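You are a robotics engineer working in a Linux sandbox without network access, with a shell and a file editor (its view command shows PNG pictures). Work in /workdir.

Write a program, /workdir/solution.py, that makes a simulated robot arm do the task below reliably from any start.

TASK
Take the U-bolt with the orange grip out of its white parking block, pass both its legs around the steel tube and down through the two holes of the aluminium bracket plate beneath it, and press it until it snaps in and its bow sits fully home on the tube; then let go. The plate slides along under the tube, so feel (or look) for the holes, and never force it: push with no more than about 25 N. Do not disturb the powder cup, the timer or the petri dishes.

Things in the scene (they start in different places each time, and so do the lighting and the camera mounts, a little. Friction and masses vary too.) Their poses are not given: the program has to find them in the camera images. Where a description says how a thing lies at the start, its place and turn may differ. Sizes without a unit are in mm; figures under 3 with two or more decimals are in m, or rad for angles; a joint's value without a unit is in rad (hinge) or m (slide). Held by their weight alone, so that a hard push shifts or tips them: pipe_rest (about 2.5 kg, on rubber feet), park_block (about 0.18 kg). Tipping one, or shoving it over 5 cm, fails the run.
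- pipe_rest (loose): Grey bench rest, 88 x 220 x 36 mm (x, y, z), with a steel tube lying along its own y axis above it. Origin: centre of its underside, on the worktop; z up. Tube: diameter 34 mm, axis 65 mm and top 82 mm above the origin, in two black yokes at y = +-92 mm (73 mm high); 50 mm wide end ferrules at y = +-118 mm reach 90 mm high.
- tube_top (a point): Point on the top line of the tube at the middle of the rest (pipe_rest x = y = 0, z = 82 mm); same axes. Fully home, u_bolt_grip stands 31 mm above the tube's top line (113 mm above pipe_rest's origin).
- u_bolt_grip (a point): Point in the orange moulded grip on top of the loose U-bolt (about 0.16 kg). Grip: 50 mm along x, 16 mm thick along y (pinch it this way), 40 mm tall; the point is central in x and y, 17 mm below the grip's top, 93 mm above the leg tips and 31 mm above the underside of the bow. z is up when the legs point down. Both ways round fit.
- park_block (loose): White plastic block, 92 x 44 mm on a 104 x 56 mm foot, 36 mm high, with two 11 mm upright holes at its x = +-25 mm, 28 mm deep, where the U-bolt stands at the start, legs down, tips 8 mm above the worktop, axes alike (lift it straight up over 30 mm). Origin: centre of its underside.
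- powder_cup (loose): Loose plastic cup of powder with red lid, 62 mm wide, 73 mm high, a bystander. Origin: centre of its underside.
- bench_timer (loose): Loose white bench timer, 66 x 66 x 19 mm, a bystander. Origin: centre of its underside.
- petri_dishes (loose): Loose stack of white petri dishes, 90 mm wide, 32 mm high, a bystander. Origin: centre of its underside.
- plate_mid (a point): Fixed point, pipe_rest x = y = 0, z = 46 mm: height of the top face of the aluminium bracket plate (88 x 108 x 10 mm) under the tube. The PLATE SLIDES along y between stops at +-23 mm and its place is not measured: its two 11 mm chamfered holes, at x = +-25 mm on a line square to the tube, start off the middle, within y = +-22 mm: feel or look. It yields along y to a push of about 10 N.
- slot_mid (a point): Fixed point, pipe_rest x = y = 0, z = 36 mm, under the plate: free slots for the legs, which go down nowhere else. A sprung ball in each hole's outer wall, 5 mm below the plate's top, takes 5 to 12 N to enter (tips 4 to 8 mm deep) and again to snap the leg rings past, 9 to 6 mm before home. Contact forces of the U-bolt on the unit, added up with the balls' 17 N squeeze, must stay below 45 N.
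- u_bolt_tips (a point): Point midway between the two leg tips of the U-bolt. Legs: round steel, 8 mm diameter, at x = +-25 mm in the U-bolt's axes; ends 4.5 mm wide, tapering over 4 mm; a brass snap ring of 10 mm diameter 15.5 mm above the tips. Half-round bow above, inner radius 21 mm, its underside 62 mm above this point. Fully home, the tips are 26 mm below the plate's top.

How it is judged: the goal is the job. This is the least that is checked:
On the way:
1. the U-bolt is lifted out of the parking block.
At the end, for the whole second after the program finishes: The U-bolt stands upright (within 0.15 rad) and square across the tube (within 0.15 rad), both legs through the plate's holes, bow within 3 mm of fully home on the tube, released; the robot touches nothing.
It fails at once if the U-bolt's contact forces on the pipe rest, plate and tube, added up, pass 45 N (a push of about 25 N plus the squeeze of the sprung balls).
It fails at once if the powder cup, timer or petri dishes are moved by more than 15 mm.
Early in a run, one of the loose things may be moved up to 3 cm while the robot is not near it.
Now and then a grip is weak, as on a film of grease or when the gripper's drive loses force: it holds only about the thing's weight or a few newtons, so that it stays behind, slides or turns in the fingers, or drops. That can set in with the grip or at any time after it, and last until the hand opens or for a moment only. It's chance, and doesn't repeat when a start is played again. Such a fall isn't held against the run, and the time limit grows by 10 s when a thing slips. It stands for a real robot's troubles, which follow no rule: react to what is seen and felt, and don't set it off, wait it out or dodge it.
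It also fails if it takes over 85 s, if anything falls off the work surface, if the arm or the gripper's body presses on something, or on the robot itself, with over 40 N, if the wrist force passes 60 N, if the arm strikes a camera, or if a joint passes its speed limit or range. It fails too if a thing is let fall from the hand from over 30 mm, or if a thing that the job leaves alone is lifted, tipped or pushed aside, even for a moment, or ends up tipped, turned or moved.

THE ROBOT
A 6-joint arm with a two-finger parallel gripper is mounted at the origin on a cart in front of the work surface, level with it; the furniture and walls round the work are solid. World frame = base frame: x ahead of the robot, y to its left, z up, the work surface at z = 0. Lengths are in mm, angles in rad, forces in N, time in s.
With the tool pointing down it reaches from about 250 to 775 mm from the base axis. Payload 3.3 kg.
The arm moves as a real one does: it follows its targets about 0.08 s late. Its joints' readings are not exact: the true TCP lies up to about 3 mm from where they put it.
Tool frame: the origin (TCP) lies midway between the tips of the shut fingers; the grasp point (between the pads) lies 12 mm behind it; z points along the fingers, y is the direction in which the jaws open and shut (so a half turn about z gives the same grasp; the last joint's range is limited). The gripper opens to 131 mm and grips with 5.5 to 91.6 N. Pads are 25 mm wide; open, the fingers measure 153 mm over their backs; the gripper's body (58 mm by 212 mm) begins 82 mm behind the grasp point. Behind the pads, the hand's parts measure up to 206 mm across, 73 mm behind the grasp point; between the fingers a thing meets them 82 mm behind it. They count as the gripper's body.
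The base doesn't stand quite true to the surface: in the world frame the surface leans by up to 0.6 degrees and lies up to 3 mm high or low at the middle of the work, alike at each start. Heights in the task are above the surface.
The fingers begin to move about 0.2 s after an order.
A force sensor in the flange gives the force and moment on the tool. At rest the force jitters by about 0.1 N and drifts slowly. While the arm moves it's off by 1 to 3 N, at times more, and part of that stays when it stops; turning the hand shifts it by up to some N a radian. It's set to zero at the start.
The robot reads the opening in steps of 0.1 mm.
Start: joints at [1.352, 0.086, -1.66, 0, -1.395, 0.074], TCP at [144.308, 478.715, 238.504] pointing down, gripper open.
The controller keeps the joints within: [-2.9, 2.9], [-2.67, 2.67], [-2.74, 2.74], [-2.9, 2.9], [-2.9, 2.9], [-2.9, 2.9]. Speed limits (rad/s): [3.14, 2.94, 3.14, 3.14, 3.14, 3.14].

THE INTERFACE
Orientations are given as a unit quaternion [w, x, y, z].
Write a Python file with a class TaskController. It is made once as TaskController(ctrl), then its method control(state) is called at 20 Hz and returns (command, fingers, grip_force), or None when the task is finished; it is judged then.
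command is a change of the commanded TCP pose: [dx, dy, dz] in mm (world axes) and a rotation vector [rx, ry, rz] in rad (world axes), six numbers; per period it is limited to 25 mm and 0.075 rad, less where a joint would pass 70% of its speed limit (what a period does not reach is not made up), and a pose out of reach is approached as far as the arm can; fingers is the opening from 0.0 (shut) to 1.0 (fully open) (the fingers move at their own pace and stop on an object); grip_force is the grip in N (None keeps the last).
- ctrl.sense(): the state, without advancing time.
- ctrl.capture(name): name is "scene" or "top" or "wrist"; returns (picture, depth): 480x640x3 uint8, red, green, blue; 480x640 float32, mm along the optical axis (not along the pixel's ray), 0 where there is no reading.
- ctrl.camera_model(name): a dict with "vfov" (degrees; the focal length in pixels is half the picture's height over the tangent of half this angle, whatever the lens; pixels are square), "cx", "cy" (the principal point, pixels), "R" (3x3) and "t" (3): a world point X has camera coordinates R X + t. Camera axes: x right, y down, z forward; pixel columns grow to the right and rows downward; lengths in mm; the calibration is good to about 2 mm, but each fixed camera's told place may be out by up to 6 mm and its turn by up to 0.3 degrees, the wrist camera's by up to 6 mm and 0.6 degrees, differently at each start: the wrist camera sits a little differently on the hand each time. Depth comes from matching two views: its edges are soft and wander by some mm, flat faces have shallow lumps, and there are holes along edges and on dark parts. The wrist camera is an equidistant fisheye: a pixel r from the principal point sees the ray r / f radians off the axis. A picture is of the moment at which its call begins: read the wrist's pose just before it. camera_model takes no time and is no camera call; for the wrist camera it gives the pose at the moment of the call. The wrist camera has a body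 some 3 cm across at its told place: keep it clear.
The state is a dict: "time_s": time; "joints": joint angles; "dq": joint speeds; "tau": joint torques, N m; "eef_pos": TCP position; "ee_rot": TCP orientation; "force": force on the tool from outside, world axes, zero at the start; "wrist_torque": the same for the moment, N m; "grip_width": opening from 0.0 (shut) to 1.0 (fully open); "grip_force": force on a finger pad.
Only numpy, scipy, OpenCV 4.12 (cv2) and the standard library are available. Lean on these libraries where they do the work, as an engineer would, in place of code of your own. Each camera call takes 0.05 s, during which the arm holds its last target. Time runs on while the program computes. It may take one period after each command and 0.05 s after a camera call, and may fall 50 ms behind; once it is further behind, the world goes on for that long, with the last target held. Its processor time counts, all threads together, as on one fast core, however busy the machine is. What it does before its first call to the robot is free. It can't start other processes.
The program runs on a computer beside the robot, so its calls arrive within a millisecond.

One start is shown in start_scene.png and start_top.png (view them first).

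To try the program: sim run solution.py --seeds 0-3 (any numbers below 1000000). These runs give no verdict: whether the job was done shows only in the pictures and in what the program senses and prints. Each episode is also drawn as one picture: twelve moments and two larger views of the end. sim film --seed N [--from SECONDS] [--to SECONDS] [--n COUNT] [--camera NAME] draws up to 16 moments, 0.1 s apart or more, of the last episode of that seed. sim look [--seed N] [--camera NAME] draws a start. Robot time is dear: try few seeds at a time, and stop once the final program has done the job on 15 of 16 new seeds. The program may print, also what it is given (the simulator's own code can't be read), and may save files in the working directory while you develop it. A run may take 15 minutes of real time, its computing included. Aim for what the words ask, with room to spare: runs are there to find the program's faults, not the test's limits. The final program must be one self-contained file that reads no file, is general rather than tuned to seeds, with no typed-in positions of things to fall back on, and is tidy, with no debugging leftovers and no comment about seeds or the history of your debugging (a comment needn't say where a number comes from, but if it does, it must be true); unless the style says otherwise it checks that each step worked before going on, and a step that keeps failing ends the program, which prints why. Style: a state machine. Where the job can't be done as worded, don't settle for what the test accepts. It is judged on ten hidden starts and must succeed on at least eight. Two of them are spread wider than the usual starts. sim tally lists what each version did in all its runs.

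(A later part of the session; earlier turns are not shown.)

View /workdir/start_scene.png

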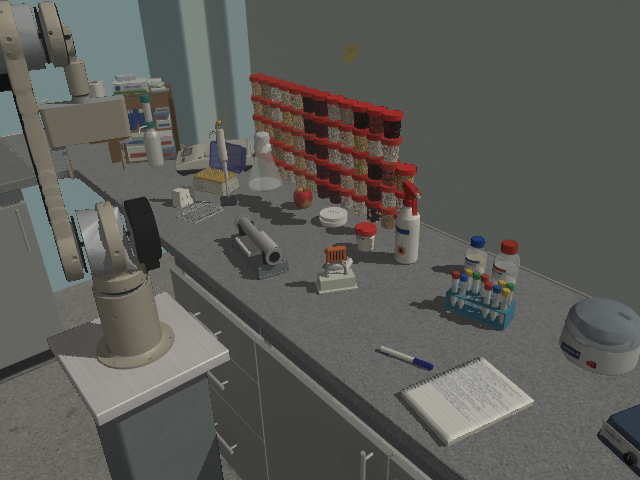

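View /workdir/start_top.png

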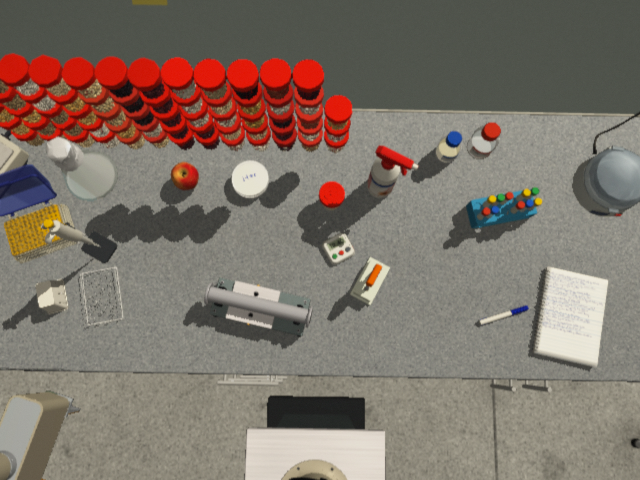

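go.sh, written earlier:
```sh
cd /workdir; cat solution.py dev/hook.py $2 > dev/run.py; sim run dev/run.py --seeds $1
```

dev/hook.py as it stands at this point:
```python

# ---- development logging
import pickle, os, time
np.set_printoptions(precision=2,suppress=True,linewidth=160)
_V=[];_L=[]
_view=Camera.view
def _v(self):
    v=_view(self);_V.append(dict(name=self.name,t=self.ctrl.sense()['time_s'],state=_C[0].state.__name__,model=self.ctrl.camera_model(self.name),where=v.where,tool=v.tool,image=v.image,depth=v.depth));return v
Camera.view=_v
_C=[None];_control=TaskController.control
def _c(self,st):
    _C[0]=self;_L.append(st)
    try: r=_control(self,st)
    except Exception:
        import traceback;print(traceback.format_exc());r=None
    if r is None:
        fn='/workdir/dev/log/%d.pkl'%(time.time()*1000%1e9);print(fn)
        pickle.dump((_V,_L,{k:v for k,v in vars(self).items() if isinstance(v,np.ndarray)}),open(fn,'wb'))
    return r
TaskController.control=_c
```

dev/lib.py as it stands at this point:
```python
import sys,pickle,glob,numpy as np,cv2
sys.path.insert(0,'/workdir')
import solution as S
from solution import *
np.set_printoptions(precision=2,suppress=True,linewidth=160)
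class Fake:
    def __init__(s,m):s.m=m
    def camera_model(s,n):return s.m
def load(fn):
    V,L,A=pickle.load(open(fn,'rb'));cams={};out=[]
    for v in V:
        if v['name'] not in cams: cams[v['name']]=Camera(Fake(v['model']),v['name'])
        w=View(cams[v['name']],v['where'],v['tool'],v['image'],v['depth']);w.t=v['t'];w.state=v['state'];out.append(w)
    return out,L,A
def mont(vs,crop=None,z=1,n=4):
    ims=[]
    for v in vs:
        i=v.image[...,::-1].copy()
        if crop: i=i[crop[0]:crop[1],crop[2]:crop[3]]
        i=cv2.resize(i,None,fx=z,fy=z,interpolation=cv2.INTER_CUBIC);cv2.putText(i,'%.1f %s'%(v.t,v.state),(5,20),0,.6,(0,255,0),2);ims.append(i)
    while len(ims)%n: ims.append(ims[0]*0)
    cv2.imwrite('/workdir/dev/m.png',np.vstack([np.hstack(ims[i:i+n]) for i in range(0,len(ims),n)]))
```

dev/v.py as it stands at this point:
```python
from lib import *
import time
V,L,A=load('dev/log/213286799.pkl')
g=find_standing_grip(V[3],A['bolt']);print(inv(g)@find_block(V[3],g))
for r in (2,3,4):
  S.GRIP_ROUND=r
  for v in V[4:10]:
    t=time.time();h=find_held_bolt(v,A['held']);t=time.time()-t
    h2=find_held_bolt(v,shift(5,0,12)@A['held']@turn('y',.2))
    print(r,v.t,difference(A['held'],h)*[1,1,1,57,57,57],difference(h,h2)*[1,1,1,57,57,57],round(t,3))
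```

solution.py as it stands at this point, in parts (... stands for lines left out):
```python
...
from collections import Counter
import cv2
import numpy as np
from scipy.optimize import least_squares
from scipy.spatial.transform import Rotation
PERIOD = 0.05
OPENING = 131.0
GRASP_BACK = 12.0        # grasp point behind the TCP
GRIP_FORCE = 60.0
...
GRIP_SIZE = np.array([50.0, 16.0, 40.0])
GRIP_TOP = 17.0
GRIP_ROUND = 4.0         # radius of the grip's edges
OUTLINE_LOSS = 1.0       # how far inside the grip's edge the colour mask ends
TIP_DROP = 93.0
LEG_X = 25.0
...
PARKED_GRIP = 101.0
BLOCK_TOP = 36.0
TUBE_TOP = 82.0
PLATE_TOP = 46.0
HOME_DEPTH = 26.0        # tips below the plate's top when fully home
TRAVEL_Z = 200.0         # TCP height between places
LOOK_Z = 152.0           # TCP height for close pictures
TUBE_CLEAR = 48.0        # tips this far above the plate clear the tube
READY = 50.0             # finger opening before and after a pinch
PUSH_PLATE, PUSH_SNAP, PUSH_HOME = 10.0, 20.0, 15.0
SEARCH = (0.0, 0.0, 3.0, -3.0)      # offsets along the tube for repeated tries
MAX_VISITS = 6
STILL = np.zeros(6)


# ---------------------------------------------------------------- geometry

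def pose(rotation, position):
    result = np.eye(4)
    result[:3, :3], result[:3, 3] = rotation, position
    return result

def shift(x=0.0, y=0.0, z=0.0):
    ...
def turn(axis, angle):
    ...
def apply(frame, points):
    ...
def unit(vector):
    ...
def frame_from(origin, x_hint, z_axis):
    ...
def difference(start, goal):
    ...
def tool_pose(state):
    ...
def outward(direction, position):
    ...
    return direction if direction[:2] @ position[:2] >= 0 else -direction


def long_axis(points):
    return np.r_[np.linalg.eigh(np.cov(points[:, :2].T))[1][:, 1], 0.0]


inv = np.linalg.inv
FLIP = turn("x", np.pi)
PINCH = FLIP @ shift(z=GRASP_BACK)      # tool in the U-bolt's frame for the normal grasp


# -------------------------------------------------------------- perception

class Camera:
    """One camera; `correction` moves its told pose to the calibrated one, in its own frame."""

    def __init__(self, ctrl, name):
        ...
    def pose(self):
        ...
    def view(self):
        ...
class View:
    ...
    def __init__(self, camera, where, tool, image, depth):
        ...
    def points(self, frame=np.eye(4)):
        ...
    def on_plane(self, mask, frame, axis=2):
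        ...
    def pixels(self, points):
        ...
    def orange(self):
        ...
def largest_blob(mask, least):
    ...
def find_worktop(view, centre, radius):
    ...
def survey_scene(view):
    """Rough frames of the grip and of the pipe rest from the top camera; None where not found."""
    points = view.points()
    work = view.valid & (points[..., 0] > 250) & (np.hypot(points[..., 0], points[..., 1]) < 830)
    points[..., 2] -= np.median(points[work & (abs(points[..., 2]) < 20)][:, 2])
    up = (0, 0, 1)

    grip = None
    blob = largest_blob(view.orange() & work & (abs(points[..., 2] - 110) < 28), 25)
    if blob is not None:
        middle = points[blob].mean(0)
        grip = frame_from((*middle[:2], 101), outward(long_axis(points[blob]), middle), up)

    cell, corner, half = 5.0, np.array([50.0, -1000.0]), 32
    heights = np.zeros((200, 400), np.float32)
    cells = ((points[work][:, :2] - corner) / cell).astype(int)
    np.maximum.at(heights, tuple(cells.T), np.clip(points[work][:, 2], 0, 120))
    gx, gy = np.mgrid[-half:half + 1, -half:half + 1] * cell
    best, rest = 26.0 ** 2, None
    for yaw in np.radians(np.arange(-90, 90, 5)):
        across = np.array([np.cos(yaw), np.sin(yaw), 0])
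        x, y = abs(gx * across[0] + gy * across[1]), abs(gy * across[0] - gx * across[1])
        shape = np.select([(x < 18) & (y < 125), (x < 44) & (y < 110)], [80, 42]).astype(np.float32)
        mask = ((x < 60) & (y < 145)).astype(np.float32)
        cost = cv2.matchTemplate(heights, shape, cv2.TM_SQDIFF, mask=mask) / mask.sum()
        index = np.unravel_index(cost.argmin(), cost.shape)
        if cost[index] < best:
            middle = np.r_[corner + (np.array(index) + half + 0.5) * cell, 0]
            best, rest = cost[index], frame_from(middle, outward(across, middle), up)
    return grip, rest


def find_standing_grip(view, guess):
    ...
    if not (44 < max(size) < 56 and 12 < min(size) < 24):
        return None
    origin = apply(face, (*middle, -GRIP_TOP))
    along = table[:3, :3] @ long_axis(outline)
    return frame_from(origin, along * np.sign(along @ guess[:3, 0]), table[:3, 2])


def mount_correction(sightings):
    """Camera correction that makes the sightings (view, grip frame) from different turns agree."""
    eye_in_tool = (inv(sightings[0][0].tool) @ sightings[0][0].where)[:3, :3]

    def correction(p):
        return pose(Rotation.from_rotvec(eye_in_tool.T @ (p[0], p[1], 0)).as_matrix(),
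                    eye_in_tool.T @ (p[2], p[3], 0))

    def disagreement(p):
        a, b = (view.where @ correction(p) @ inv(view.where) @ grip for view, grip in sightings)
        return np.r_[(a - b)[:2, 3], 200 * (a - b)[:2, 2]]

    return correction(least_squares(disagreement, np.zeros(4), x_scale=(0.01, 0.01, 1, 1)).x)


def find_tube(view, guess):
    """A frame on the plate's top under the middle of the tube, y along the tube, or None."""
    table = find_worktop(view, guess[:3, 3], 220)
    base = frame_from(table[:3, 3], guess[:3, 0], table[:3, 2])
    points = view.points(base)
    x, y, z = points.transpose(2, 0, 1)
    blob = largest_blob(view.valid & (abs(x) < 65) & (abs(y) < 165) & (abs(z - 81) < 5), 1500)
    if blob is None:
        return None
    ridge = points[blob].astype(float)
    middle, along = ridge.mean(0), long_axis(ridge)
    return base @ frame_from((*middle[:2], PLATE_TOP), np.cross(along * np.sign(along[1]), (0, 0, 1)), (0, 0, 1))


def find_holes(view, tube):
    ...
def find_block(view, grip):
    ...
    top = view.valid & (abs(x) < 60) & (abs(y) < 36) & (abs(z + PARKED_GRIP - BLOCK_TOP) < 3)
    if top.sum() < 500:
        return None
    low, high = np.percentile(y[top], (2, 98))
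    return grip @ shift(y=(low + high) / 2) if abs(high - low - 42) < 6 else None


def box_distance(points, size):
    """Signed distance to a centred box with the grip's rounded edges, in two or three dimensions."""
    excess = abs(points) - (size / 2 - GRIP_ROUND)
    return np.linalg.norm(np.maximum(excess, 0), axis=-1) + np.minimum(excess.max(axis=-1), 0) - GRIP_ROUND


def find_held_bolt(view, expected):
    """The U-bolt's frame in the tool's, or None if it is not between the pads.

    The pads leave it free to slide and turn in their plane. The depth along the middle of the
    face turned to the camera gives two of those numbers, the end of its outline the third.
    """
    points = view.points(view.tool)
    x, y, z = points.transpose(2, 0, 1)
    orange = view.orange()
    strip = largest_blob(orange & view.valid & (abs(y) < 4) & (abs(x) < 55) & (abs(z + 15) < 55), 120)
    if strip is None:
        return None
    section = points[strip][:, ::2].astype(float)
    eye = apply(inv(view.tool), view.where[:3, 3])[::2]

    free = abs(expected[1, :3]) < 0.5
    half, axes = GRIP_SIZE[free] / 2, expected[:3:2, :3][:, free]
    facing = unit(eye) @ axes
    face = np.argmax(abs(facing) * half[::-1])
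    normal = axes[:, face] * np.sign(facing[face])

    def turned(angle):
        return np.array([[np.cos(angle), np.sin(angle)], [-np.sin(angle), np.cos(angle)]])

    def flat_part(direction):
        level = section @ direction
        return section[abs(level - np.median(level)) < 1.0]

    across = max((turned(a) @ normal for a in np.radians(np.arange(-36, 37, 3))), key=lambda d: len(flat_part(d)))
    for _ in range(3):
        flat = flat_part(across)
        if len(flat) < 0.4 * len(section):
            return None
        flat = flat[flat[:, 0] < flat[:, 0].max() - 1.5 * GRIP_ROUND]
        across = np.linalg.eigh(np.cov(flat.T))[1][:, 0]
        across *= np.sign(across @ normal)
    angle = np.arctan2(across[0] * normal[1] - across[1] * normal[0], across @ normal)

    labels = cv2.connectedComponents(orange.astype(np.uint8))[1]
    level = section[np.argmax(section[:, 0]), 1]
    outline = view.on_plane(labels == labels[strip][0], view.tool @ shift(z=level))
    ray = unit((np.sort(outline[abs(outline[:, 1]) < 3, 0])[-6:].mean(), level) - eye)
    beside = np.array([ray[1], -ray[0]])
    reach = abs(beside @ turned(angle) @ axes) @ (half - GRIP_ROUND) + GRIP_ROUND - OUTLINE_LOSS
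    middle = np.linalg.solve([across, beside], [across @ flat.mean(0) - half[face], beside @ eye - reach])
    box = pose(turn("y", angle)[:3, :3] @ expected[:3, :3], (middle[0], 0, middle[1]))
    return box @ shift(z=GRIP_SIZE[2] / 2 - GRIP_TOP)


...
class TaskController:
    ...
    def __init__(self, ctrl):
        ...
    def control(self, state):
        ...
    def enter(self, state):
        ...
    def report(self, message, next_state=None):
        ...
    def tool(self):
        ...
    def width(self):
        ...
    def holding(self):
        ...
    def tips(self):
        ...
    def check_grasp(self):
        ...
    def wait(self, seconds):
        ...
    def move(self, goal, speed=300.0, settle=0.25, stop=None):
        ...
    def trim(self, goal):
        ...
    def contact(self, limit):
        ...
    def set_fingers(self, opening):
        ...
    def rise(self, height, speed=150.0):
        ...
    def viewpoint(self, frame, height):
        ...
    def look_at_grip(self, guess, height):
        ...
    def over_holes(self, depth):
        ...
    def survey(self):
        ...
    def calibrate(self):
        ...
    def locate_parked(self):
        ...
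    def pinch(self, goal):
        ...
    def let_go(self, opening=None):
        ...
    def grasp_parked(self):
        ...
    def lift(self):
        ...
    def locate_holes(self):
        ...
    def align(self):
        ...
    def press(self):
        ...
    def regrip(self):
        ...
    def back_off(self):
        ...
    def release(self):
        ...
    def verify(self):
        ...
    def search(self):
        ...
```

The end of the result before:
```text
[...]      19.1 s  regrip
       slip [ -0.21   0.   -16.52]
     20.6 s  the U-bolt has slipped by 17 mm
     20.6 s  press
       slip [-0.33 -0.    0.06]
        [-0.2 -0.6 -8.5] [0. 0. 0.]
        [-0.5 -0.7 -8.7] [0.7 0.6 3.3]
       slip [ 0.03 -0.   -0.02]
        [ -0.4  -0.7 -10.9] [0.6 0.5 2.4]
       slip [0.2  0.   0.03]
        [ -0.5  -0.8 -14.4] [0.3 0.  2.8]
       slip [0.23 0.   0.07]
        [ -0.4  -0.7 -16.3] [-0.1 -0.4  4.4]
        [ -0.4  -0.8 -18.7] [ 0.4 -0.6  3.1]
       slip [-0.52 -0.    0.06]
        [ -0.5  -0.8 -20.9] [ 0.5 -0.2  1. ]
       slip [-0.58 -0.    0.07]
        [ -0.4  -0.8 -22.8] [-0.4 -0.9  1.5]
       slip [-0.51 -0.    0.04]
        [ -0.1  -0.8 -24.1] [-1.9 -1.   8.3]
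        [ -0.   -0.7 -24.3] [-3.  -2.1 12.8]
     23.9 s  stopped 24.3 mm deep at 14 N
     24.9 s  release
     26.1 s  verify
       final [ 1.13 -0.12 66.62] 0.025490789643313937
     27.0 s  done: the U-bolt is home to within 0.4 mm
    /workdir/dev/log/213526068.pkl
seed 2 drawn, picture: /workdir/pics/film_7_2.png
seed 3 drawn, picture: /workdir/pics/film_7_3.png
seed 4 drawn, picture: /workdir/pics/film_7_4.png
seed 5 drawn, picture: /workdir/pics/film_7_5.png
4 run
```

```bash
cd /workdir; rm dev/log/213546678.pkl; cat > dev/v.py <<'E'
from lib import *
L=pickle.load(open('dev/q_0.pkl','rb'))['log']
for f in glob.glob('dev/log/*.pkl'): L+=pickle.load(open(f,'rb'))[1]
L=L[::7];q=np.array([s['joints'] for s in L]);p=np.array([s['eef_pos'] for s in L]);R=np.array([tool_pose(s)[:3,:3] for s in L])
print(q.min(0),q.max(0))
def fk(x,q):
    T=turn('z',q[0])@shift(x[0],x[6],x[1])@turn('y',q[1])@shift(0,0,x[2])@turn('y',-q[2])@shift(x[3],0,x[4])@turn('z',q[3])@turn('y',-q[4])@shift(0,0,x[5])@turn('z',q[5])
    return T
def res(x): return np.concatenate([fk(x,a)[:3,3]-b for a,b in zip(q,p)])
r=least_squares(res,[0,300,400,0,400,300,0.]);print(r.x,r.fun.std(),np.linalg.svd(r.jac)[1])
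print(fk(r.x,q[0])[:3,:3].T@R[0],fk(r.x,q[70])[:3,:3].T@R[70])
E
python3 dev/v.py
```

```text
[-0.48 -0.33 -2.08 -0.   -1.48 -1.57] [ 1.35  0.71 -1.02  0.01 -1.07  1.57]
[ -0.69 283.64 391.82   0.07 472.9  352.84 -36.97] 0.07381309123832908 [38.67 27.94 19.54  3.56  1.32  1.15  0.06]
[[-1.  0.  0.]
 [-0. -1. -0.]
 [ 0. -0.  1.]] [[-1. -0.  0.]
 [ 0. -1.  0.]
 [ 0.  0.  1.]]
```

```bash
cd /workdir; cp solution.py dev/v1.py; python3 - <<'E'
s=open('solution.py').read()
geo=s[s.index('# ---------------------------------------------------------------- geometry'):s.index('def find_held_bolt')]
head='''"""Take a U-bolt from its parking block, fit it over a tube and snap it into the plate beneath.

States, in the normal order:
    survey -> calibrate -> locate_parked -> grasp_parked -> lift -> locate_holes -> align
    -> press -> release -> verify
When something goes wrong:
    lift          slipped: stand it back in the block       -> locate_parked
    press         slipped with the legs in the holes        -> regrip -> press
    press         missed the holes or jammed                -> back_off -> locate_holes or align
    any           dropped, or not home after letting go     -> search -> pick_up -> align or press
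A state that is entered too often ends the program with a message.

Frames are 4x4 matrices; lengths are in mm, angles in rad, forces in N.
"""
from collections import Counter
from itertools import product

import cv2
import numpy as np
from scipy.optimize import least_squares
from scipy.spatial.transform import Rotation

PERIOD = 0.05
STILL = np.zeros(6)

# Robot. The link lengths are fitted to its joint and TCP readings.
SHOULDER_Z, UPPER_ARM, FOREARM, HAND_LENGTH = 284.0, 392.0, 473.0, 353.0
OPENING = 131.0
GRASP_BACK = 12.0        # grasp point behind the TCP
PAD_WIDTH = 25.0
PAD_OUTLINE_LOSS = 0.0   # how far short of the fingertip the pad's colour mask ends
GRIP_FORCE = 60.0

# U-bolt, measured from its grip point, z up.
GRIP_SIZE = np.array([50.0, 16.0, 40.0])
GRIP_TOP = 17.0
GRIP_ROUND = 4.0         # radius of the grip's edges
OUTLINE_LOSS = 1.0       # how far inside the grip's edge its colour mask ends
TIP_DROP = 93.0
LEG_X = 25.0
LEG_RADIUS = 4.0

# Heights above the worktop.
PARKED_GRIP = 101.0
BLOCK_TOP = 36.0
PLATE_TOP = 46.0
TUBE_TOP = 82.0
HOME_DEPTH = 26.0        # tips below the plate's top when fully home

TRAVEL_Z = 200.0         # TCP height between places
LOOK_Z = 155.0           # TCP height for close pictures
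SWING_Z = 250.0          # TCP height for large turns of the hand
TUBE_CLEAR = 48.0        # tips this far above the plate clear the tube
JAW_MARGIN = 30.0        # opening beyond the grip's size before and after a pinch
PUSH_PLATE, PUSH_SNAP, PUSH_HOME = 9.0, 20.0, 15.0
SEARCH = (0.0, 0.0, 3.5, -3.5, 7.0, -7.0)      # aim along the tube on repeated tries
MAX_VISITS = 7


'''
geo=geo.replace('''inv = np.linalg.inv
''','''def box_distance(points, size, rounding=0.0):
    """Signed distance to a centred box with rounded edges."""
    excess = abs(points) - (np.asarray(size) / 2 - rounding)
    return np.linalg.norm(np.maximum(excess, 0), axis=-1) + np.minimum(excess.max(axis=-1), 0) - rounding


inv = np.linalg.inv
''')
geo=geo[:geo.rindex('def box_distance')]
geo=geo.replace('''FLIP = turn("x", np.pi)
PINCH = FLIP @ shift(z=GRASP_BACK)      # tool in the U-bolt's frame for the normal grasp
''','''PINCH = turn("x", np.pi) @ shift(z=GRASP_BACK)      # the tool in the U-bolt's frame, normal grasp
GRIP_BOX = shift(z=GRIP_TOP - GRIP_SIZE[2] / 2)     # the grip's centre in the U-bolt's frame
TIPS = (0.0, 0.0, -TIP_DROP)
''')
geo=geo.replace("abs(z - 81) < 5","abs(z - TUBE_TOP + 1) < 5").replace("(*middle[:2], 101)","(*middle[:2], PARKED_GRIP)")
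geo=geo.replace('''def mount_correction(''','''def fingertip_offset(view, width):
    """How far beyond the TCP the open pads' tips seem to lie; zero if they are not seen."""
    x, y, z = view.points(view.tool).transpose(2, 0, 1)
    yellow = cv2.inRange(view.hsv, (12, 110, 25), (32, 255, 255)) > 0
    tips = []
    for side in (-1, 1):
        finger = view.valid & (abs(x) < 25) & (abs(y - side * width / 2) < 15) & (abs(z + 20) < 35)
        pad = largest_blob(yellow & (cv2.dilate(finger.astype(np.uint8), np.ones((9, 9))) > 0), 300)
        if pad is None:
            return 0.0
        tips.append(np.percentile(view.on_plane(pad, view.tool @ shift(y=side * width / 2), axis=1)[:, 2], 97))
    return float(np.clip(np.mean(tips) + PAD_OUTLINE_LOSS, -8, 8))


def mount_correction(''')
rest='''def find_held_bolt(view):
    """The U-bolt's frame in the tool's for the normal grasp, or None if it is not between the pads.

    The pads leave it free to slide and turn in their plane. The depth along the grip's top gives
    two of those numbers, the end of its outline the third.
    """
    upright = view.tool @ inv(PINCH)
    points = view.points(upright)
    x, y, z = points.transpose(2, 0, 1)
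    orange = view.orange()
    strip = largest_blob(orange & view.valid & (abs(y) < 4) & (abs(x) < 55) & (abs(z - 10) < 45), 120)
    if strip is None:
        return None
    section = points[strip][:, ::2].astype(float)

    def flat_part(direction):
        level = section @ direction
        return section[abs(level - np.median(level)) < 1.0]

    up = max((np.array([np.sin(a), np.cos(a)]) for a in np.radians(np.arange(-36, 37, 3))),
             key=lambda direction: len(flat_part(direction)))
    for _ in range(3):
        flat = flat_part(up)
        flat = flat[flat[:, 0] < flat[:, 0].max(initial=-np.inf) - 1.5 * GRIP_ROUND]
        if len(flat) < max(60, 0.25 * len(section)):
            return None
        up = np.linalg.eigh(np.cov(flat.T))[1][:, 0]
        up *= np.sign(up[1])

    eye = apply(inv(upright), view.where[:3, 3])[::2]
    labels = cv2.connectedComponents(orange.astype(np.uint8))[1]
    level = section[np.argmax(section[:, 0]), 1]
    outline = view.on_plane(labels == labels[strip][0], upright @ shift(z=level))
    ray = unit((np.sort(outline[abs(outline[:, 1]) < 3, 0])[-6:].mean(), level) - eye)
    beside, half = np.array([-ray[1], ray[0]]), GRIP_SIZE[::2] / 2
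    reach = abs(np.array([(up[1], -up[0]), up]) @ beside) @ (half - GRIP_ROUND) + GRIP_ROUND - OUTLINE_LOSS
    middle = np.linalg.solve([up, beside], [up @ flat.mean(0) - half[1], beside @ eye - reach])
    return inv(PINCH) @ shift(middle[0], 0, middle[1]) @ turn("y", np.arctan2(*up)) @ inv(GRIP_BOX)


def fit_grip_box(view, blob, points):
    """Pose of a grip-shaped box that fits the blob's depth and outline, and the mean misfit."""
    hull = cv2.convexHull(cv2.findNonZero(blob.astype(np.uint8)))
    filled = cv2.fillConvexPoly(np.zeros(blob.shape, np.uint8), hull, 1)
    surface = points[(cv2.erode(filled, np.ones((7, 7))) > 0) & blob & view.valid].astype(float)
    if len(surface) < 80:
        return None, np.inf
    surface = surface[::len(surface) // 80]
    middle = surface.mean(0)
    border = cv2.findContours(filled, cv2.RETR_EXTERNAL, cv2.CHAIN_APPROX_NONE)[0][0][:, 0]
    border = border[::len(border) // 40 + 1]
    reach = apply(inv(view.where), middle)[2] + np.arange(-30, 42, 2.5)
    sight_lines = apply(view.where, view.camera.rays[border[:, 1], border[:, 0], None] * reach[:, None])

    def moved(start, p):
        return start @ pose(Rotation.from_rotvec(p[3:]).as_matrix(), p[:3])

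    def misfit(p, start):
        to_box = inv(moved(start, p))
        grazing = box_distance(apply(to_box, sight_lines), GRIP_SIZE, GRIP_ROUND).min(axis=1)
        return np.r_[box_distance(apply(to_box, surface), GRIP_SIZE, GRIP_ROUND), grazing + OUTLINE_LOSS]

    normal, _, along = np.linalg.eigh(np.cov(surface.T))[1].T
    face = frame_from(middle, along, normal * np.sign(normal @ (view.where[:3, 3] - middle)))
    starts = [face @ turn("z", a) @ turn("x", np.pi / 2) @ shift(y=-8) for a in np.radians((0, 45, 90, 135))]
    starts += [face @ turn("x", a) @ shift(z=-16) for a in (-0.5, 0.0, 0.5)]
    fits = [(least_squares(misfit, np.zeros(6), args=(start,), loss="soft_l1", x_scale=(1, 1, 1, 0.05, 0.05, 0.05),
                           max_nfev=20, ftol=1e-3), start) for start in starts]
    fit, start = min(fits, key=lambda pair: pair[0].cost)
    return moved(start, fit.x), abs(fit.fun).mean()


def find_loose_bolt(view):
    """The U-bolt's frame, however it lies, from a wrist picture, or None."""
    points = view.points()
    orange = cv2.morphologyEx(view.orange().astype(np.uint8), cv2.MORPH_CLOSE, np.ones((5, 5)))
    orange[view.valid & (view.points(view.tool)[..., 2] < 15)] = 0
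    _, labels, stats, _ = cv2.connectedComponentsWithStats(cv2.morphologyEx(orange, cv2.MORPH_OPEN, np.ones((5, 5))))
    legs = np.array([(x, 0, z) for x in (-LEG_X, LEG_X) for z in np.arange(-85, -45, 4)])

    def see_through(bolt):
        """How far the camera sees past where the legs would be."""
        places = apply(bolt, legs)
        column, row = np.clip(view.pixels(places).round().astype(int), 0, (639, 479)).T
        return np.clip(view.depth[row, column] - apply(inv(view.where), places)[:, 2] + LEG_RADIUS, 0, 15).mean()

    for label in 1 + np.argsort(-stats[1:, cv2.CC_STAT_AREA])[:4]:
        box, error = fit_grip_box(view, labels == label, points)
        if error < 1.1:
            return min((box @ turn("x", a) @ inv(GRIP_BOX) for a in (0, np.pi)), key=see_through)
    return None


# ---------------------------------------------------------------- planning

def reachable(tool):
    """Whether the arm reaches this pose with room to spare in its elbow and wrist joints."""
    wrist = apply(tool, (0, 0, -HAND_LENGTH)) - (0, 0, SHOULDER_Z)
    span = np.linalg.norm(wrist)
    if not 260 < span < UPPER_ARM + FOREARM - 30:
        return False
    slope = np.arccos(wrist[2] / span) + np.arccos((FOREARM**2 + span**2 - UPPER_ARM**2) / (2 * FOREARM * span))
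    forearm = turn("z", np.arctan2(wrist[1], wrist[0])) @ turn("y", slope)
    roll, bend, spin = Rotation.from_matrix((inv(forearm) @ tool @ turn("z", np.pi))[:3, :3]).as_euler("ZYZ")
    return abs(roll) < 2.0 and 0.35 < bend < 2.2 and abs(spin) < 2.65


def clearance(tool, opening, obstacles, floor):
    """Least distance from the hand to the obstacle points; the fingers may come down to the floor."""
    local = apply(inv(tool), obstacles)
    parts = [((0, 0, -137), (58, 212, 86)), ((0, 0, -85), (34, 206, 20)), ((0, 0, -62), (30, opening + 70, 30)),
             ((68, -14, -190), (46, 46, 50)), ((0, 0, -290), (90, 90, 220))]
    fingers = [((0, side * (opening / 2 + 7), -25), (PAD_WIDTH, 14, 50)) for side in (-1, 1)]
    raised = local[obstacles[:, 2] > floor + 7]
    return min(min(box_distance(local - centre, size).min() for centre, size in parts) - 5,
               min(box_distance(raised - centre, size).min(initial=np.inf) for centre, size in fingers))


def plan_pick(bolt, holes, obstacles, floor):
    """A grasp for a loose U-bolt that also serves to fit it: (U-bolt frame, tool pose), or None.

    Upright, it is pinched as usual. Lying, it is pinched across the ends of its grip by a
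    leaning hand, which then leans the other way when the legs point down.
    """
    fitted = holes @ shift(z=TIP_DROP - HOME_DEPTH)
    obstacles = obstacles[box_distance(apply(inv(bolt @ shift(z=-38)), obstacles), (58, 16, 110)) > 7]
    grasps = [(PINCH, GRIP_SIZE[1], 10.0)]
    grasps += [(GRIP_BOX @ turn("x", lean) @ turn("z", side) @ PINCH, GRIP_SIZE[0], 0.0)
               for lean, side in product(np.radians((-70, -58, -45, -30, 30, 45, 58, 70)), (-np.pi / 2, np.pi / 2))]
    best, choice = -np.inf, None
    for frame, (grasp, size, bonus) in product((bolt, bolt @ turn("z", np.pi)), grasps):
        tool, opening = frame @ grasp, size + JAW_MARGIN
        corners = apply(tool, list(product((-PAD_WIDTH / 2, PAD_WIDTH / 2), (-opening / 2, opening / 2), (0,))))
        tool = shift(z=max(0.0, floor + 2.5 - corners[:, 2].min())) @ tool
        placing = fitted @ inv(frame) @ tool
        if tool[2, 2] > -0.6 or not (reachable(tool) and reachable(shift(z=120) @ tool) and reachable(placing)):
            continue
        room = min(clearance(tool, opening, obstacles, floor), clearance(placing, opening, obstacles, floor), 8.0)
        score = room + bonus - 8 * max(np.arccos(-tool[2, 2]), np.arccos(-placing[2, 2]))
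        if room > 0 and score > best:
            best, choice = score, (frame, tool)
    return choice


# -------------------------------------------------------------- controller

class TaskController:
    """Each state is a generator: it yields one command per period and returns the next state."""

    def __init__(self, ctrl):
        self.top, self.wrist = Camera(ctrl, "top"), Camera(ctrl, "wrist")
        self.sensed = ctrl.sense()
        self.eye = apply(inv(self.tool), self.wrist.pose()[:3, 3])
        self.fingers = 1.0
        self.first_view = None          # top picture of the untouched scene
        self.parked = None              # the U-bolt's frame in the parking block
        self.bolt = None                # its frame when last seen out of the hand
        self.held = None                # its frame in the tool's
        self.sight_error = np.eye(4)    # what the camera gets wrong about that frame
        self.rest = None                # rough frame of the pipe rest
        self.holes = None               # frame midway between the plate's holes
        self.zero = np.zeros(3)         # force reading without contact
        self.misses = 0
        self.visits = Counter()
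        self.state = self.steps = None
        self.enter(self.survey)

    def control(self, state):
        self.sensed = state
        while self.state is not None:
            try:
                return next(self.steps), self.fingers, GRIP_FORCE
            except StopIteration as finished:
                self.enter(finished.value)
        return None

    def enter(self, state):
        self.state = state
        if state is None:
            return
        self.visits[state.__name__] += 1
        if self.visits[state.__name__] > MAX_VISITS:
            self.state = self.report(f"giving up: step '{state.__name__}' keeps failing")
        else:
            self.report(state.__name__)
            self.steps = state()

    def report(self, message, result=None):
        print(f"{self.sensed['time_s']:5.1f} s  {message}")
        return result

    # ---- sensing

    @property
    def tool(self):
        return tool_pose(self.sensed)

    @property
    def width(self):
        return self.sensed["grip_width"] * OPENING

    @property
    def by_the_ends(self):
        return abs(self.held[1, 0]) > 0.7

    @property
    def tips(self):
        """The leg tips relative to the middle of the holes."""
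        return apply(inv(self.holes) @ self.tool @ self.held, TIPS)

    def dropped(self):
        return abs(self.width - GRIP_SIZE[0 if self.by_the_ends else 1]) > 4

    def contact(self, limit):
        """A test for a change of force above `limit` from now on."""
        zero = self.sensed["force"].copy()
        return lambda: np.linalg.norm(self.sensed["force"] - zero) > limit

    def check_grasp(self):
        """How far the U-bolt has slipped, in its own axes (zero if not at all); None if it is lost."""
        if self.dropped():
            return None
        if self.by_the_ends:
            return np.zeros(3)
        seen = find_held_bolt(self.wrist.view())
        if seen is None:
            return None
        seen = self.sight_error @ seen
        change = inv(self.held) @ seen
        slip = apply(change, TIPS) - TIPS
        if np.linalg.norm(change[:3, 3]) < 1.8 and np.linalg.norm(slip) < 3.5:
            return np.zeros(3)
        self.held = seen
        return self.report(f"the U-bolt has slipped by {np.linalg.norm(slip):.0f} mm", slip)

    # ---- motions

    def wait(self, seconds):
        for _ in range(round(seconds / PERIOD)):
            yield STILL

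    def move(self, goal, speed=300.0, settle=0.25, stop=None):
        """A smooth straight move. Returns False if `stop` ended it early."""
        way = difference(self.tool, goal)
        count = int(max(np.linalg.norm(way[:3]) / speed, np.linalg.norm(way[3:]) / 0.9) / PERIOD) + 6
        for share in np.diff(1 - np.cos(np.linspace(0, np.pi, count + 1))) / 2:
            if stop is not None and stop():
                return False
            yield way * share
        yield from self.wait(settle)
        return True

    def trim(self, goal):
        """Take out what joint friction leaves of the last move."""
        for _ in range(12):
            error = difference(self.tool, goal)
            if np.linalg.norm(error[:3]) < 0.4:
                break
            yield 0.2 * error

    def rise(self, height):
        if self.tool[2, 3] < height - 2:
            yield from self.move(shift(z=height - self.tool[2, 3]) @ self.tool, 150, settle=0.1)

    def unwind(self):
        """Point the hand down, camera outward, high over the near edge of the worktop."""
        yield from self.rise(SWING_Z)
        radial = unit((*self.tool[:2, 3], 0))
        yield from self.move(frame_from(470 * radial + (0, 0, SWING_Z), radial, (0, 0, -1)), settle=0.1)

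    def set_fingers(self, opening):
        self.fingers = opening / OPENING
        yield from self.wait(0.3)
        for _ in range(30):
            before = self.width
            yield STILL
            if abs(self.width - before) < 0.2:
                break

    def pinch(self, goal):
        """Move the open hand to `goal` and shut it on the grip. Returns whether it holds it."""
        self.held = inv(goal) @ self.bolt
        if not (yield from self.move(goal, 60, stop=self.contact(9))):
            yield from self.move(shift(z=4) @ self.tool, settle=0.1)
            if np.linalg.norm(difference(self.tool, goal)[:3]) > 7:
                return False
        else:
            yield from self.trim(goal)
        self.zero = self.sensed["force"].copy()
        yield from self.set_fingers(0)
        self.held[:3:2, 3] = (inv(self.tool) @ self.bolt)[:3:2, 3]
        return not self.dropped()

    def let_go(self):
        """Open the hand, draw it back along the fingers and leave it pointing down."""
        yield from self.set_fingers(GRIP_SIZE[0 if self.by_the_ends else 1] + JAW_MARGIN)
        if self.tool[2, 3] < LOOK_Z:
            yield from self.move(self.tool @ shift(z=-45), 150, settle=0.0)
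        if self.by_the_ends or self.tool[2, 2] > -0.95 or self.tool[0, 0] < 0.5:
            yield from self.unwind()
        yield from self.rise(LOOK_Z)

    def look_from_above(self, frame, height, stop=None):
        """A wrist picture from straight above the frame's origin; None if `stop` ended the move."""
        goal = frame_from((*frame[:2, 3], height), frame[:3, 0], (0, 0, -1)) @ shift(*-self.eye[:2])
        arrived = yield from self.move(goal, settle=0.35, stop=stop)
        return self.wrist.view() if arrived else None

    def look_at_grip(self, guess, height):
        """A picture from straight above the standing grip, and its frame or None."""
        for _ in range(3):
            view = yield from self.look_from_above(guess, height)
            grip = find_standing_grip(view, guess)
            if grip is None or np.linalg.norm((grip - guess)[:2, 3]) < 14:
                break
            guess = grip
        return view, grip

    def look_at_holes(self, height, stop=None):
        """Update `holes` from a picture taken straight above the tube. Returns whether that worked."""
        for _ in range(3):
            view = yield from self.look_from_above(self.rest, height, stop)
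            tube = None if view is None else find_tube(view, self.rest)
            if tube is None:
                return False
            self.rest = tube
            holes = find_holes(view, tube) if abs(apply(inv(tube), view.where[:3, 3])[0]) < 12 else None
            if holes is not None:
                self.holes = self.rest = holes
                return True
        return False

    # ---- states

    def survey(self):
        """Find the grip and the pipe rest roughly; set the wrist camera's height by the open fingertips."""
        self.first_view = self.top.view()
        self.bolt, self.rest = survey_scene(self.first_view)
        if self.bolt is None or self.rest is None:
            yield from self.unwind() if self.visits["calibrate"] else self.wait(0.5)
            return self.report("the top camera does not show both the grip and the pipe rest", self.survey)
        if self.fingers == 1.0:
            view = self.wrist.view()
            in_tool = inv(view.tool) @ view.where
            self.wrist.correction = inv(in_tool) @ shift(z=-fingertip_offset(view, self.width)) @ in_tool
        return self.calibrate

    def calibrate(self):
        """Correct the wrist camera's place and tilt by seeing the grip from two turns of the hand."""
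        self.fingers = (GRIP_SIZE[1] + JAW_MARGIN) / OPENING
        side = np.copysign(1.4, np.cross(self.bolt[:3, 0], self.bolt[:3, 3])[2])
        sightings = []
        for angle in (side, 0.0):
            view, grip = yield from self.look_at_grip(self.bolt @ turn("z", angle), TRAVEL_Z)
            if grip is None:
                yield from self.unwind()
                return self.report("the grip is not where the top camera saw it", self.survey)
            self.bolt[:3, 3] = grip[:3, 3]
            sightings.append((view, grip))
        correction = mount_correction(sightings)
        if np.linalg.norm(correction[:3, 3]) > 10:
            return self.report("the two pictures of the grip disagree", self.calibrate)
        self.wrist.correction = self.wrist.correction @ correction
        self.parked = grip
        return self.locate_parked

    def locate_parked(self):
        """The U-bolt leans in its holes, so aim over the block's middle and let the fingers right it."""
        view, grip = yield from self.look_at_grip(self.parked, LOOK_Z)
        centred = None if grip is None else find_block(view, grip)
        if centred is None:
            self.bolt = self.parked
            return self.report("the U-bolt does not stand in its block", self.search)
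        self.bolt = self.parked = centred
        return self.grasp_parked

    def grasp_parked(self):
        yield from self.move(shift(z=45) @ self.bolt @ PINCH, settle=0.1)
        if (yield from self.pinch(self.bolt @ PINCH)):
            sightings = [find_held_bolt(self.wrist.view()) for _ in range(3)]
            if all(seen is not None for seen in sightings):
                mean = np.mean(sightings, axis=0)
                error = self.held @ inv(frame_from(mean[:3, 3], mean[:3, 0], mean[:3, 2]))
                if np.linalg.norm(apply(error @ self.held, TIPS) - apply(self.held, TIPS)) < 6:
                    self.sight_error = error
                    return self.lift
        yield from self.let_go()
        return self.report("the grasp missed", self.locate_parked)

    def lift(self):
        """Lift in two stages; if the U-bolt slips, stand it back in its holes and grasp anew."""
        start = self.tool
        for height in (18, TRAVEL_Z - start[2, 3]):
            yield from self.move(shift(z=height) @ start, 100, settle=0.1)
            slip = self.check_grasp()
            if slip is None:
                yield from self.let_go()
                return self.report("the U-bolt did not come with the hand", self.locate_parked)
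            if slip.any():
                stood = yield from self.move(self.bolt @ shift(z=1.5) @ inv(self.held), 40, stop=self.contact(6))
                if stood or (self.tool @ self.held)[2, 3] < self.bolt[2, 3] + 15:
                    yield from self.let_go()
                    return self.locate_parked
                break
        return self.locate_holes

    def locate_holes(self):
        height = TRAVEL_Z + max(0, self.held[2, 3] + GRASP_BACK)
        yield from self.rise(height)
        if (yield from self.look_at_holes(height, self.dropped)):
            return self.align
        if self.dropped():
            return self.lost
        yield from self.unwind()
        rest = survey_scene(self.top.view())[1]
        self.rest = self.rest if rest is None else rest
        return self.report("no clear view of the holes", self.locate_holes)

    def align(self):
        """Bring the legs over the holes, just above the tube."""
        for _ in range(2):
            goal = self.holes @ shift(y=SEARCH[self.misses], z=TIP_DROP + TUBE_CLEAR) @ inv(self.held)
            yield from self.move(goal, 150, stop=self.dropped)
            slip = self.check_grasp()
            if slip is None:
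                return self.lost
            if not slip.any():
                break
        self.zero = self.sensed["force"].copy()
        return self.press

    def press(self):
        """Go down under force control, yielding sideways, until the U-bolt goes no further."""
        axes, depths = self.holes[:3, :3], []
        for tick in range(400):
            slip = self.check_grasp() if tick % 8 == 7 or self.dropped() else np.zeros(3)
            if slip is None:
                return self.lost
            tips, force = self.tips, (self.sensed["force"] - self.zero) @ axes
            depth = -tips[2]
            if slip.any():
                return self.regrip if depth > 2 else self.back_off
            depths.append(depth)
            push = PUSH_PLATE if depth < 2 else PUSH_SNAP if depth < HOME_DEPTH - 4 else PUSH_HOME
            if len(depths) > 10 and depth - depths[-10] < 0.25 and force[2] > push - 3:
                break
            sideways = 0.03 * (force[:2] - np.clip(force[:2], -2, 2))
            if depth < 0 and np.linalg.norm(force[:2]) < 2:
                sideways += 0.07 * ((0, SEARCH[self.misses]) - tips[:2])
            down = 0.025 * np.clip(push - force[2], -20, 14)
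            if depth < 0 and force[2] < 3:
                down = np.interp(depth, (-12, -4), (1.0, 0.35))
            yield np.r_[axes @ np.r_[np.clip(sideways, -0.3, 0.3), -down], 0, 0, 0]
        self.report(f"stopped {depth:.1f} mm deep at {force[2]:.0f} N")
        if depth > HOME_DEPTH - 3.5 or (self.by_the_ends and depth > 12):
            return self.release
        self.misses = (self.misses + 1) % len(SEARCH)
        return self.back_off

    def regrip(self):
        """With the legs in the holes, open just wide enough to keep the U-bolt caged, and grasp anew."""
        self.bolt = self.holes @ shift(z=self.tips[2] + TIP_DROP)
        yield from self.set_fingers(self.width + 12)
        if (yield from self.pinch(self.bolt @ PINCH)) and self.check_grasp() is not None:
            return self.press
        return self.lost

    def back_off(self):
        if not (yield from self.move(shift(z=TUBE_CLEAR - self.tips[2]) @ self.tool, 40, 0.1, self.dropped)):
            return self.lost
        return self.align if self.by_the_ends else self.locate_holes

    def release(self):
        for _ in range(15):
            if (self.sensed["force"] - self.zero) @ self.holes[:3, 2] < 7:
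                break
            yield np.r_[0.25 * self.holes[:3, 2], 0, 0, 0]
        yield from self.let_go()
        return self.verify

    def verify(self):
        _, grip = yield from self.look_at_grip(self.holes, LOOK_Z + 10)
        self.bolt = self.holes
        if grip is None:
            return self.report("no standing grip over the tube", self.search)
        placed = inv(self.holes) @ grip
        proud = placed[2, 3] - (TIP_DROP - HOME_DEPTH)
        if abs(proud) < 2 and abs(placed[0, 3]) < 4 and abs(placed[1, 0]) < 0.1:
            return self.report(f"done: the U-bolt is home to within {abs(proud):.1f} mm")
        return self.report(f"the U-bolt stands {proud:.0f} mm proud", self.search)

    def lost(self):
        self.report("the U-bolt is no longer in the hand")
        self.bolt = self.tool @ self.held
        yield from self.let_go()
        return self.search

    def search(self):
        """Find the loose U-bolt: where it was lost, else where the top camera sees new orange."""
        yield from self.rise(TRAVEL_Z)
        place = self.bolt[:3, 3]
        for _ in range(3):
            view = yield from self.look_from_above(frame_from(place, (*place[:2], 0), (0, 0, 1)), TRAVEL_Z)
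            bolt = find_loose_bolt(view)
            if bolt is None or np.linalg.norm((bolt[:3, 3] - place)[:2]) < 50:
                break
            place = bolt[:3, 3]
        if bolt is None:
            yield from self.move(self.first_view.tool)
            now = self.top.view()
            fresh = now.orange() & now.valid & (cv2.dilate(self.first_view.orange().astype(np.uint8), np.ones((5, 5))) == 0)
            points = now.points()
            blob = largest_blob(fresh & (abs(points[..., 2] - 60) < 80), 25)
            self.bolt = self.parked if blob is None else shift(*np.median(points[blob], axis=0))
            return self.report("the U-bolt is not in sight", self.search)
        self.bolt, self.near_view = bolt, view
        if bolt[2, 2] > 0.98 and np.linalg.norm((bolt - self.parked)[:3, 3]) < 15:
            return self.locate_parked
        return self.pick_up

    def pick_up(self):
        """Grasp the loose U-bolt and bring it upright over the holes, or press it on if it stands in them."""
        seated = self.holes is not None and self.bolt[2, 2] > 0.96
        if seated:
            tips = apply(inv(self.holes) @ self.bolt, TIPS)
            seated = np.linalg.norm(tips[:2]) < 10 and tips[2] < -2
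        if seated:
            self.bolt = self.holes @ shift(z=TIP_DROP + tips[2])
            goal = self.bolt @ PINCH
        else:
            if not (yield from self.look_at_holes(TRAVEL_Z)) and self.holes is None:
                self.holes = self.rest
            table = find_worktop(self.near_view, self.bolt[:3, 3], 220)
            plan = plan_pick(self.bolt, self.holes, self.obstacles(), table[2, 3])
            if plan is None:
                return self.report("giving up: the U-bolt lies where the hand cannot grasp it")
            self.bolt, goal = plan
            yield from self.move(shift(z=TRAVEL_Z - goal[2, 3]) @ goal, settle=0.0)
        self.held = inv(goal) @ self.bolt
        self.fingers = (GRIP_SIZE[0 if self.by_the_ends else 1] + JAW_MARGIN) / OPENING
        yield from self.move(shift(z=45) @ goal, 200, settle=0.1)
        if not (yield from self.pinch(goal)) or self.check_grasp() is None:
            return self.lost
        if seated:
            return self.press
        if self.bolt[2, 2] > 0.4:
            yield from self.move(shift(*20 * self.bolt[:3, 2]) @ self.tool, 40, 0.0, self.contact(20))
        yield from self.unwind()
        if self.dropped():
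            return self.lost
        if not self.by_the_ends:
            return self.locate_holes
        yield from self.move(self.holes @ shift(z=SWING_Z - PLATE_TOP) @ inv(self.held), settle=0.0, stop=self.dropped)
        return self.align

    def obstacles(self):
        """Points on everything about: from close by round the loose U-bolt, from the top camera elsewhere."""
        near = self.near_view.points()[::4, ::4][self.near_view.valid[::4, ::4]]
        near = near[(apply(inv(self.near_view.tool), near)[:, 2] > 15) & (np.hypot(*(near - self.bolt[:3, 3])[:, :2].T) < 160)]
        far = self.first_view.points()[::2, ::2][self.first_view.valid[::2, ::2]]
        gone = (np.hypot(*(far - self.parked[:3, 3])[:, :2].T) < 55) & (far[:, 2] > BLOCK_TOP)
        far = far[~gone & (far[:, 0] > 300) & (far[:, 2] > 25) & (np.hypot(*(far - self.bolt[:3, 3])[:, :2].T) > 140)]
        return np.vstack([near, far])
'''
open('solution.py','w').write(head+geo+rest)
h=open('dev/hook.py').read()
h=h.replace("v=_view(self);_V.append","v=_view(self)\n    if _C[0].state.__name__=='press' and len(_V)%4: _V.append(None);return v\n    _V.append").replace("depth=v.depth))","depth=v.depth.astype('f2')))").replace("pickle.dump((_V,","pickle.dump(([v for v in _V if v][-28:],")
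h+='''
_fo=fingertip_offset
def fingertip_offset(v,w):
    r=_fo(v,w);print('   dz',round(r,2));return r
_fh=find_holes
def find_holes(v,t):
    r=_fh(v,t)
    if r is not None: print('   holes',(inv(t)@r)[:2,3],r[:3,3])
    return r
'''
open('dev/hook.py','w').write(h)
l=open('dev/lib.py').read().replace("v['depth'])","v['depth'].astype('f4'))");open('dev/lib.py','w').write(l)
E
cat > dev/touch.py <<'E'
def _t(self):
    yield from self.look_at_holes(170)
    yield from self.set_fingers(0)
    top=self.holes@shift(z=36)
    yield from self.move(top@shift(z=14)@turn('x',np.pi))
    yield from self.move(top@shift(z=-10)@turn('x',np.pi),5,stop=self.contact(2.5))
    print('touch: TCP above seen tube top',(inv(top)@self.tool)[:3,3])
    yield from self.rise(TRAVEL_Z)
    self.fingers=46/131
    return _lp.__get__(self)
_lp=TaskController.locate_parked;TaskController.locate_parked=_t
E
cat > dev/v.py <<'E'
from lib import *
V,L,A=load('dev/log/213286799.pkl')
print(find_held_bolt(V[5]));print(inv(find_standing_grip(V[3],A['bolt']))@find_loose_bolt(V[3]))
for s in L[::100]: print(reachable(tool_pose(s)),end=' ')
E
python3 dev/v.py; sh dev/go.sh 6-8 dev/touch.py
```

```text
[[  1.     0.     0.01  -0.5 ]
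 [ -0.    -1.     0.    -0.  ]
 [  0.01  -0.    -1.   -11.94]
 [  0.     0.     0.     1.  ]]
[[-1.    0.    0.01 -0.09]
 [-0.   -1.   -0.05 -0.09]
 [ 0.01 -0.05  1.   -0.2 ]
 [ 0.    0.    0.    1.  ]]
True True True True True True seed 6: ran (35.87 s, 0.37 s of it while the program computed)
  peaks (forces smoothed over 0.04 s; joint_speed as a share of its limit): {'wrist_N': 13.27, 'joint_speed': 0.42}
  printed:
      0.1 s  survey
       dz -8.0
      0.1 s  calibrate
      5.1 s  _t
       holes [ 0.04 21.45] [ 575.1  -187.85   39.1 ]
    touch: TCP above seen tube top [ 0.66 -0.17  5.31]
     12.7 s  locate_parked
     14.7 s  grasp_parked
     17.7 s  lift
     19.8 s  locate_holes
       holes [ 0.14 18.06] [ 574.85 -187.65   38.81]
     21.8 s  align
     22.9 s  press
     31.3 s  stopped 26.9 mm deep at 14 N
     31.3 s  release
     33.6 s  verify
     34.5 s  done: the U-bolt is home to within 0.2 mm
    /workdir/dev/log/213802579.pkl
seed 7: ran (37.01 s, 0.36 s of it while the program computed)
  peaks (forces smoothed over 0.04 s; joint_speed as a share of its limit): {'wrist_N': 12.16, 'joint_speed': 0.42}
  printed:
      0.1 s  survey
       dz -8.0
      0.1 s  calibrate
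      6.0 s  _t
       holes [ 0.08 10.75] [443.26 283.27  34.69]
    touch: TCP above seen tube top [0.31 0.24 9.43]
     12.8 s  locate_parked
     15.4 s  grasp_parked
     18.4 s  lift
     20.6 s  locate_holes
       holes [ 0.07 11.73] [442.95 283.41  34.37]
     23.1 s  align
     24.2 s  press
     32.3 s  stopped 24.6 mm deep at 14 N
     32.3 s  release
     34.8 s  verify
     35.6 s  done: the U-bolt is home to within 0.8 mm
    /workdir/dev/log/213803781.pkl
seed 8: ran (35.96 s, 0.96 s of it while the program computed)
  peaks (forces smoothed over 0.04 s; joint_speed as a share of its limit): {'wrist_N': 15.56, 'joint_speed': 0.42}
  printed:
      0.0 s  survey
      0.8 s  the top camera does not show both the grip and the pipe rest
      0.8 s  survey
      1.6 s  the top camera does not show both the grip and the pipe rest
      1.6 s  survey
      2.4 s  the top camera does not show both the grip and the pipe rest
      2.4 s  survey
       dz -8.0
      2.4 s  calibrate
      7.5 s  _t
       holes [0.37 9.32] [ 551.38 -126.09   36.31]
    touch: TCP above seen tube top [0.3  0.29 8.  ]
     13.6 s  locate_parked
     15.1 s  grasp_parked
     18.0 s  lift
     20.2 s  locate_holes
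       holes [-0.09  8.57] [ 551.17 -125.74   36.14]
     21.7 s  align
     22.8 s  press
     31.3 s  stopped 27.6 mm deep at 16 N
     31.3 s  release
     33.8 s  verify
     34.6 s  done: the U-bolt is home to within 0.9 mm
    /workdir/dev/log/213811346.pkl
seed 6 drawn, picture: /workdir/pics/film_10_6.png
seed 7 drawn, picture: /workdir/pics/film_10_7.png
seed 8 drawn, picture: /workdir/pics/film_10_8.png
3 run
```

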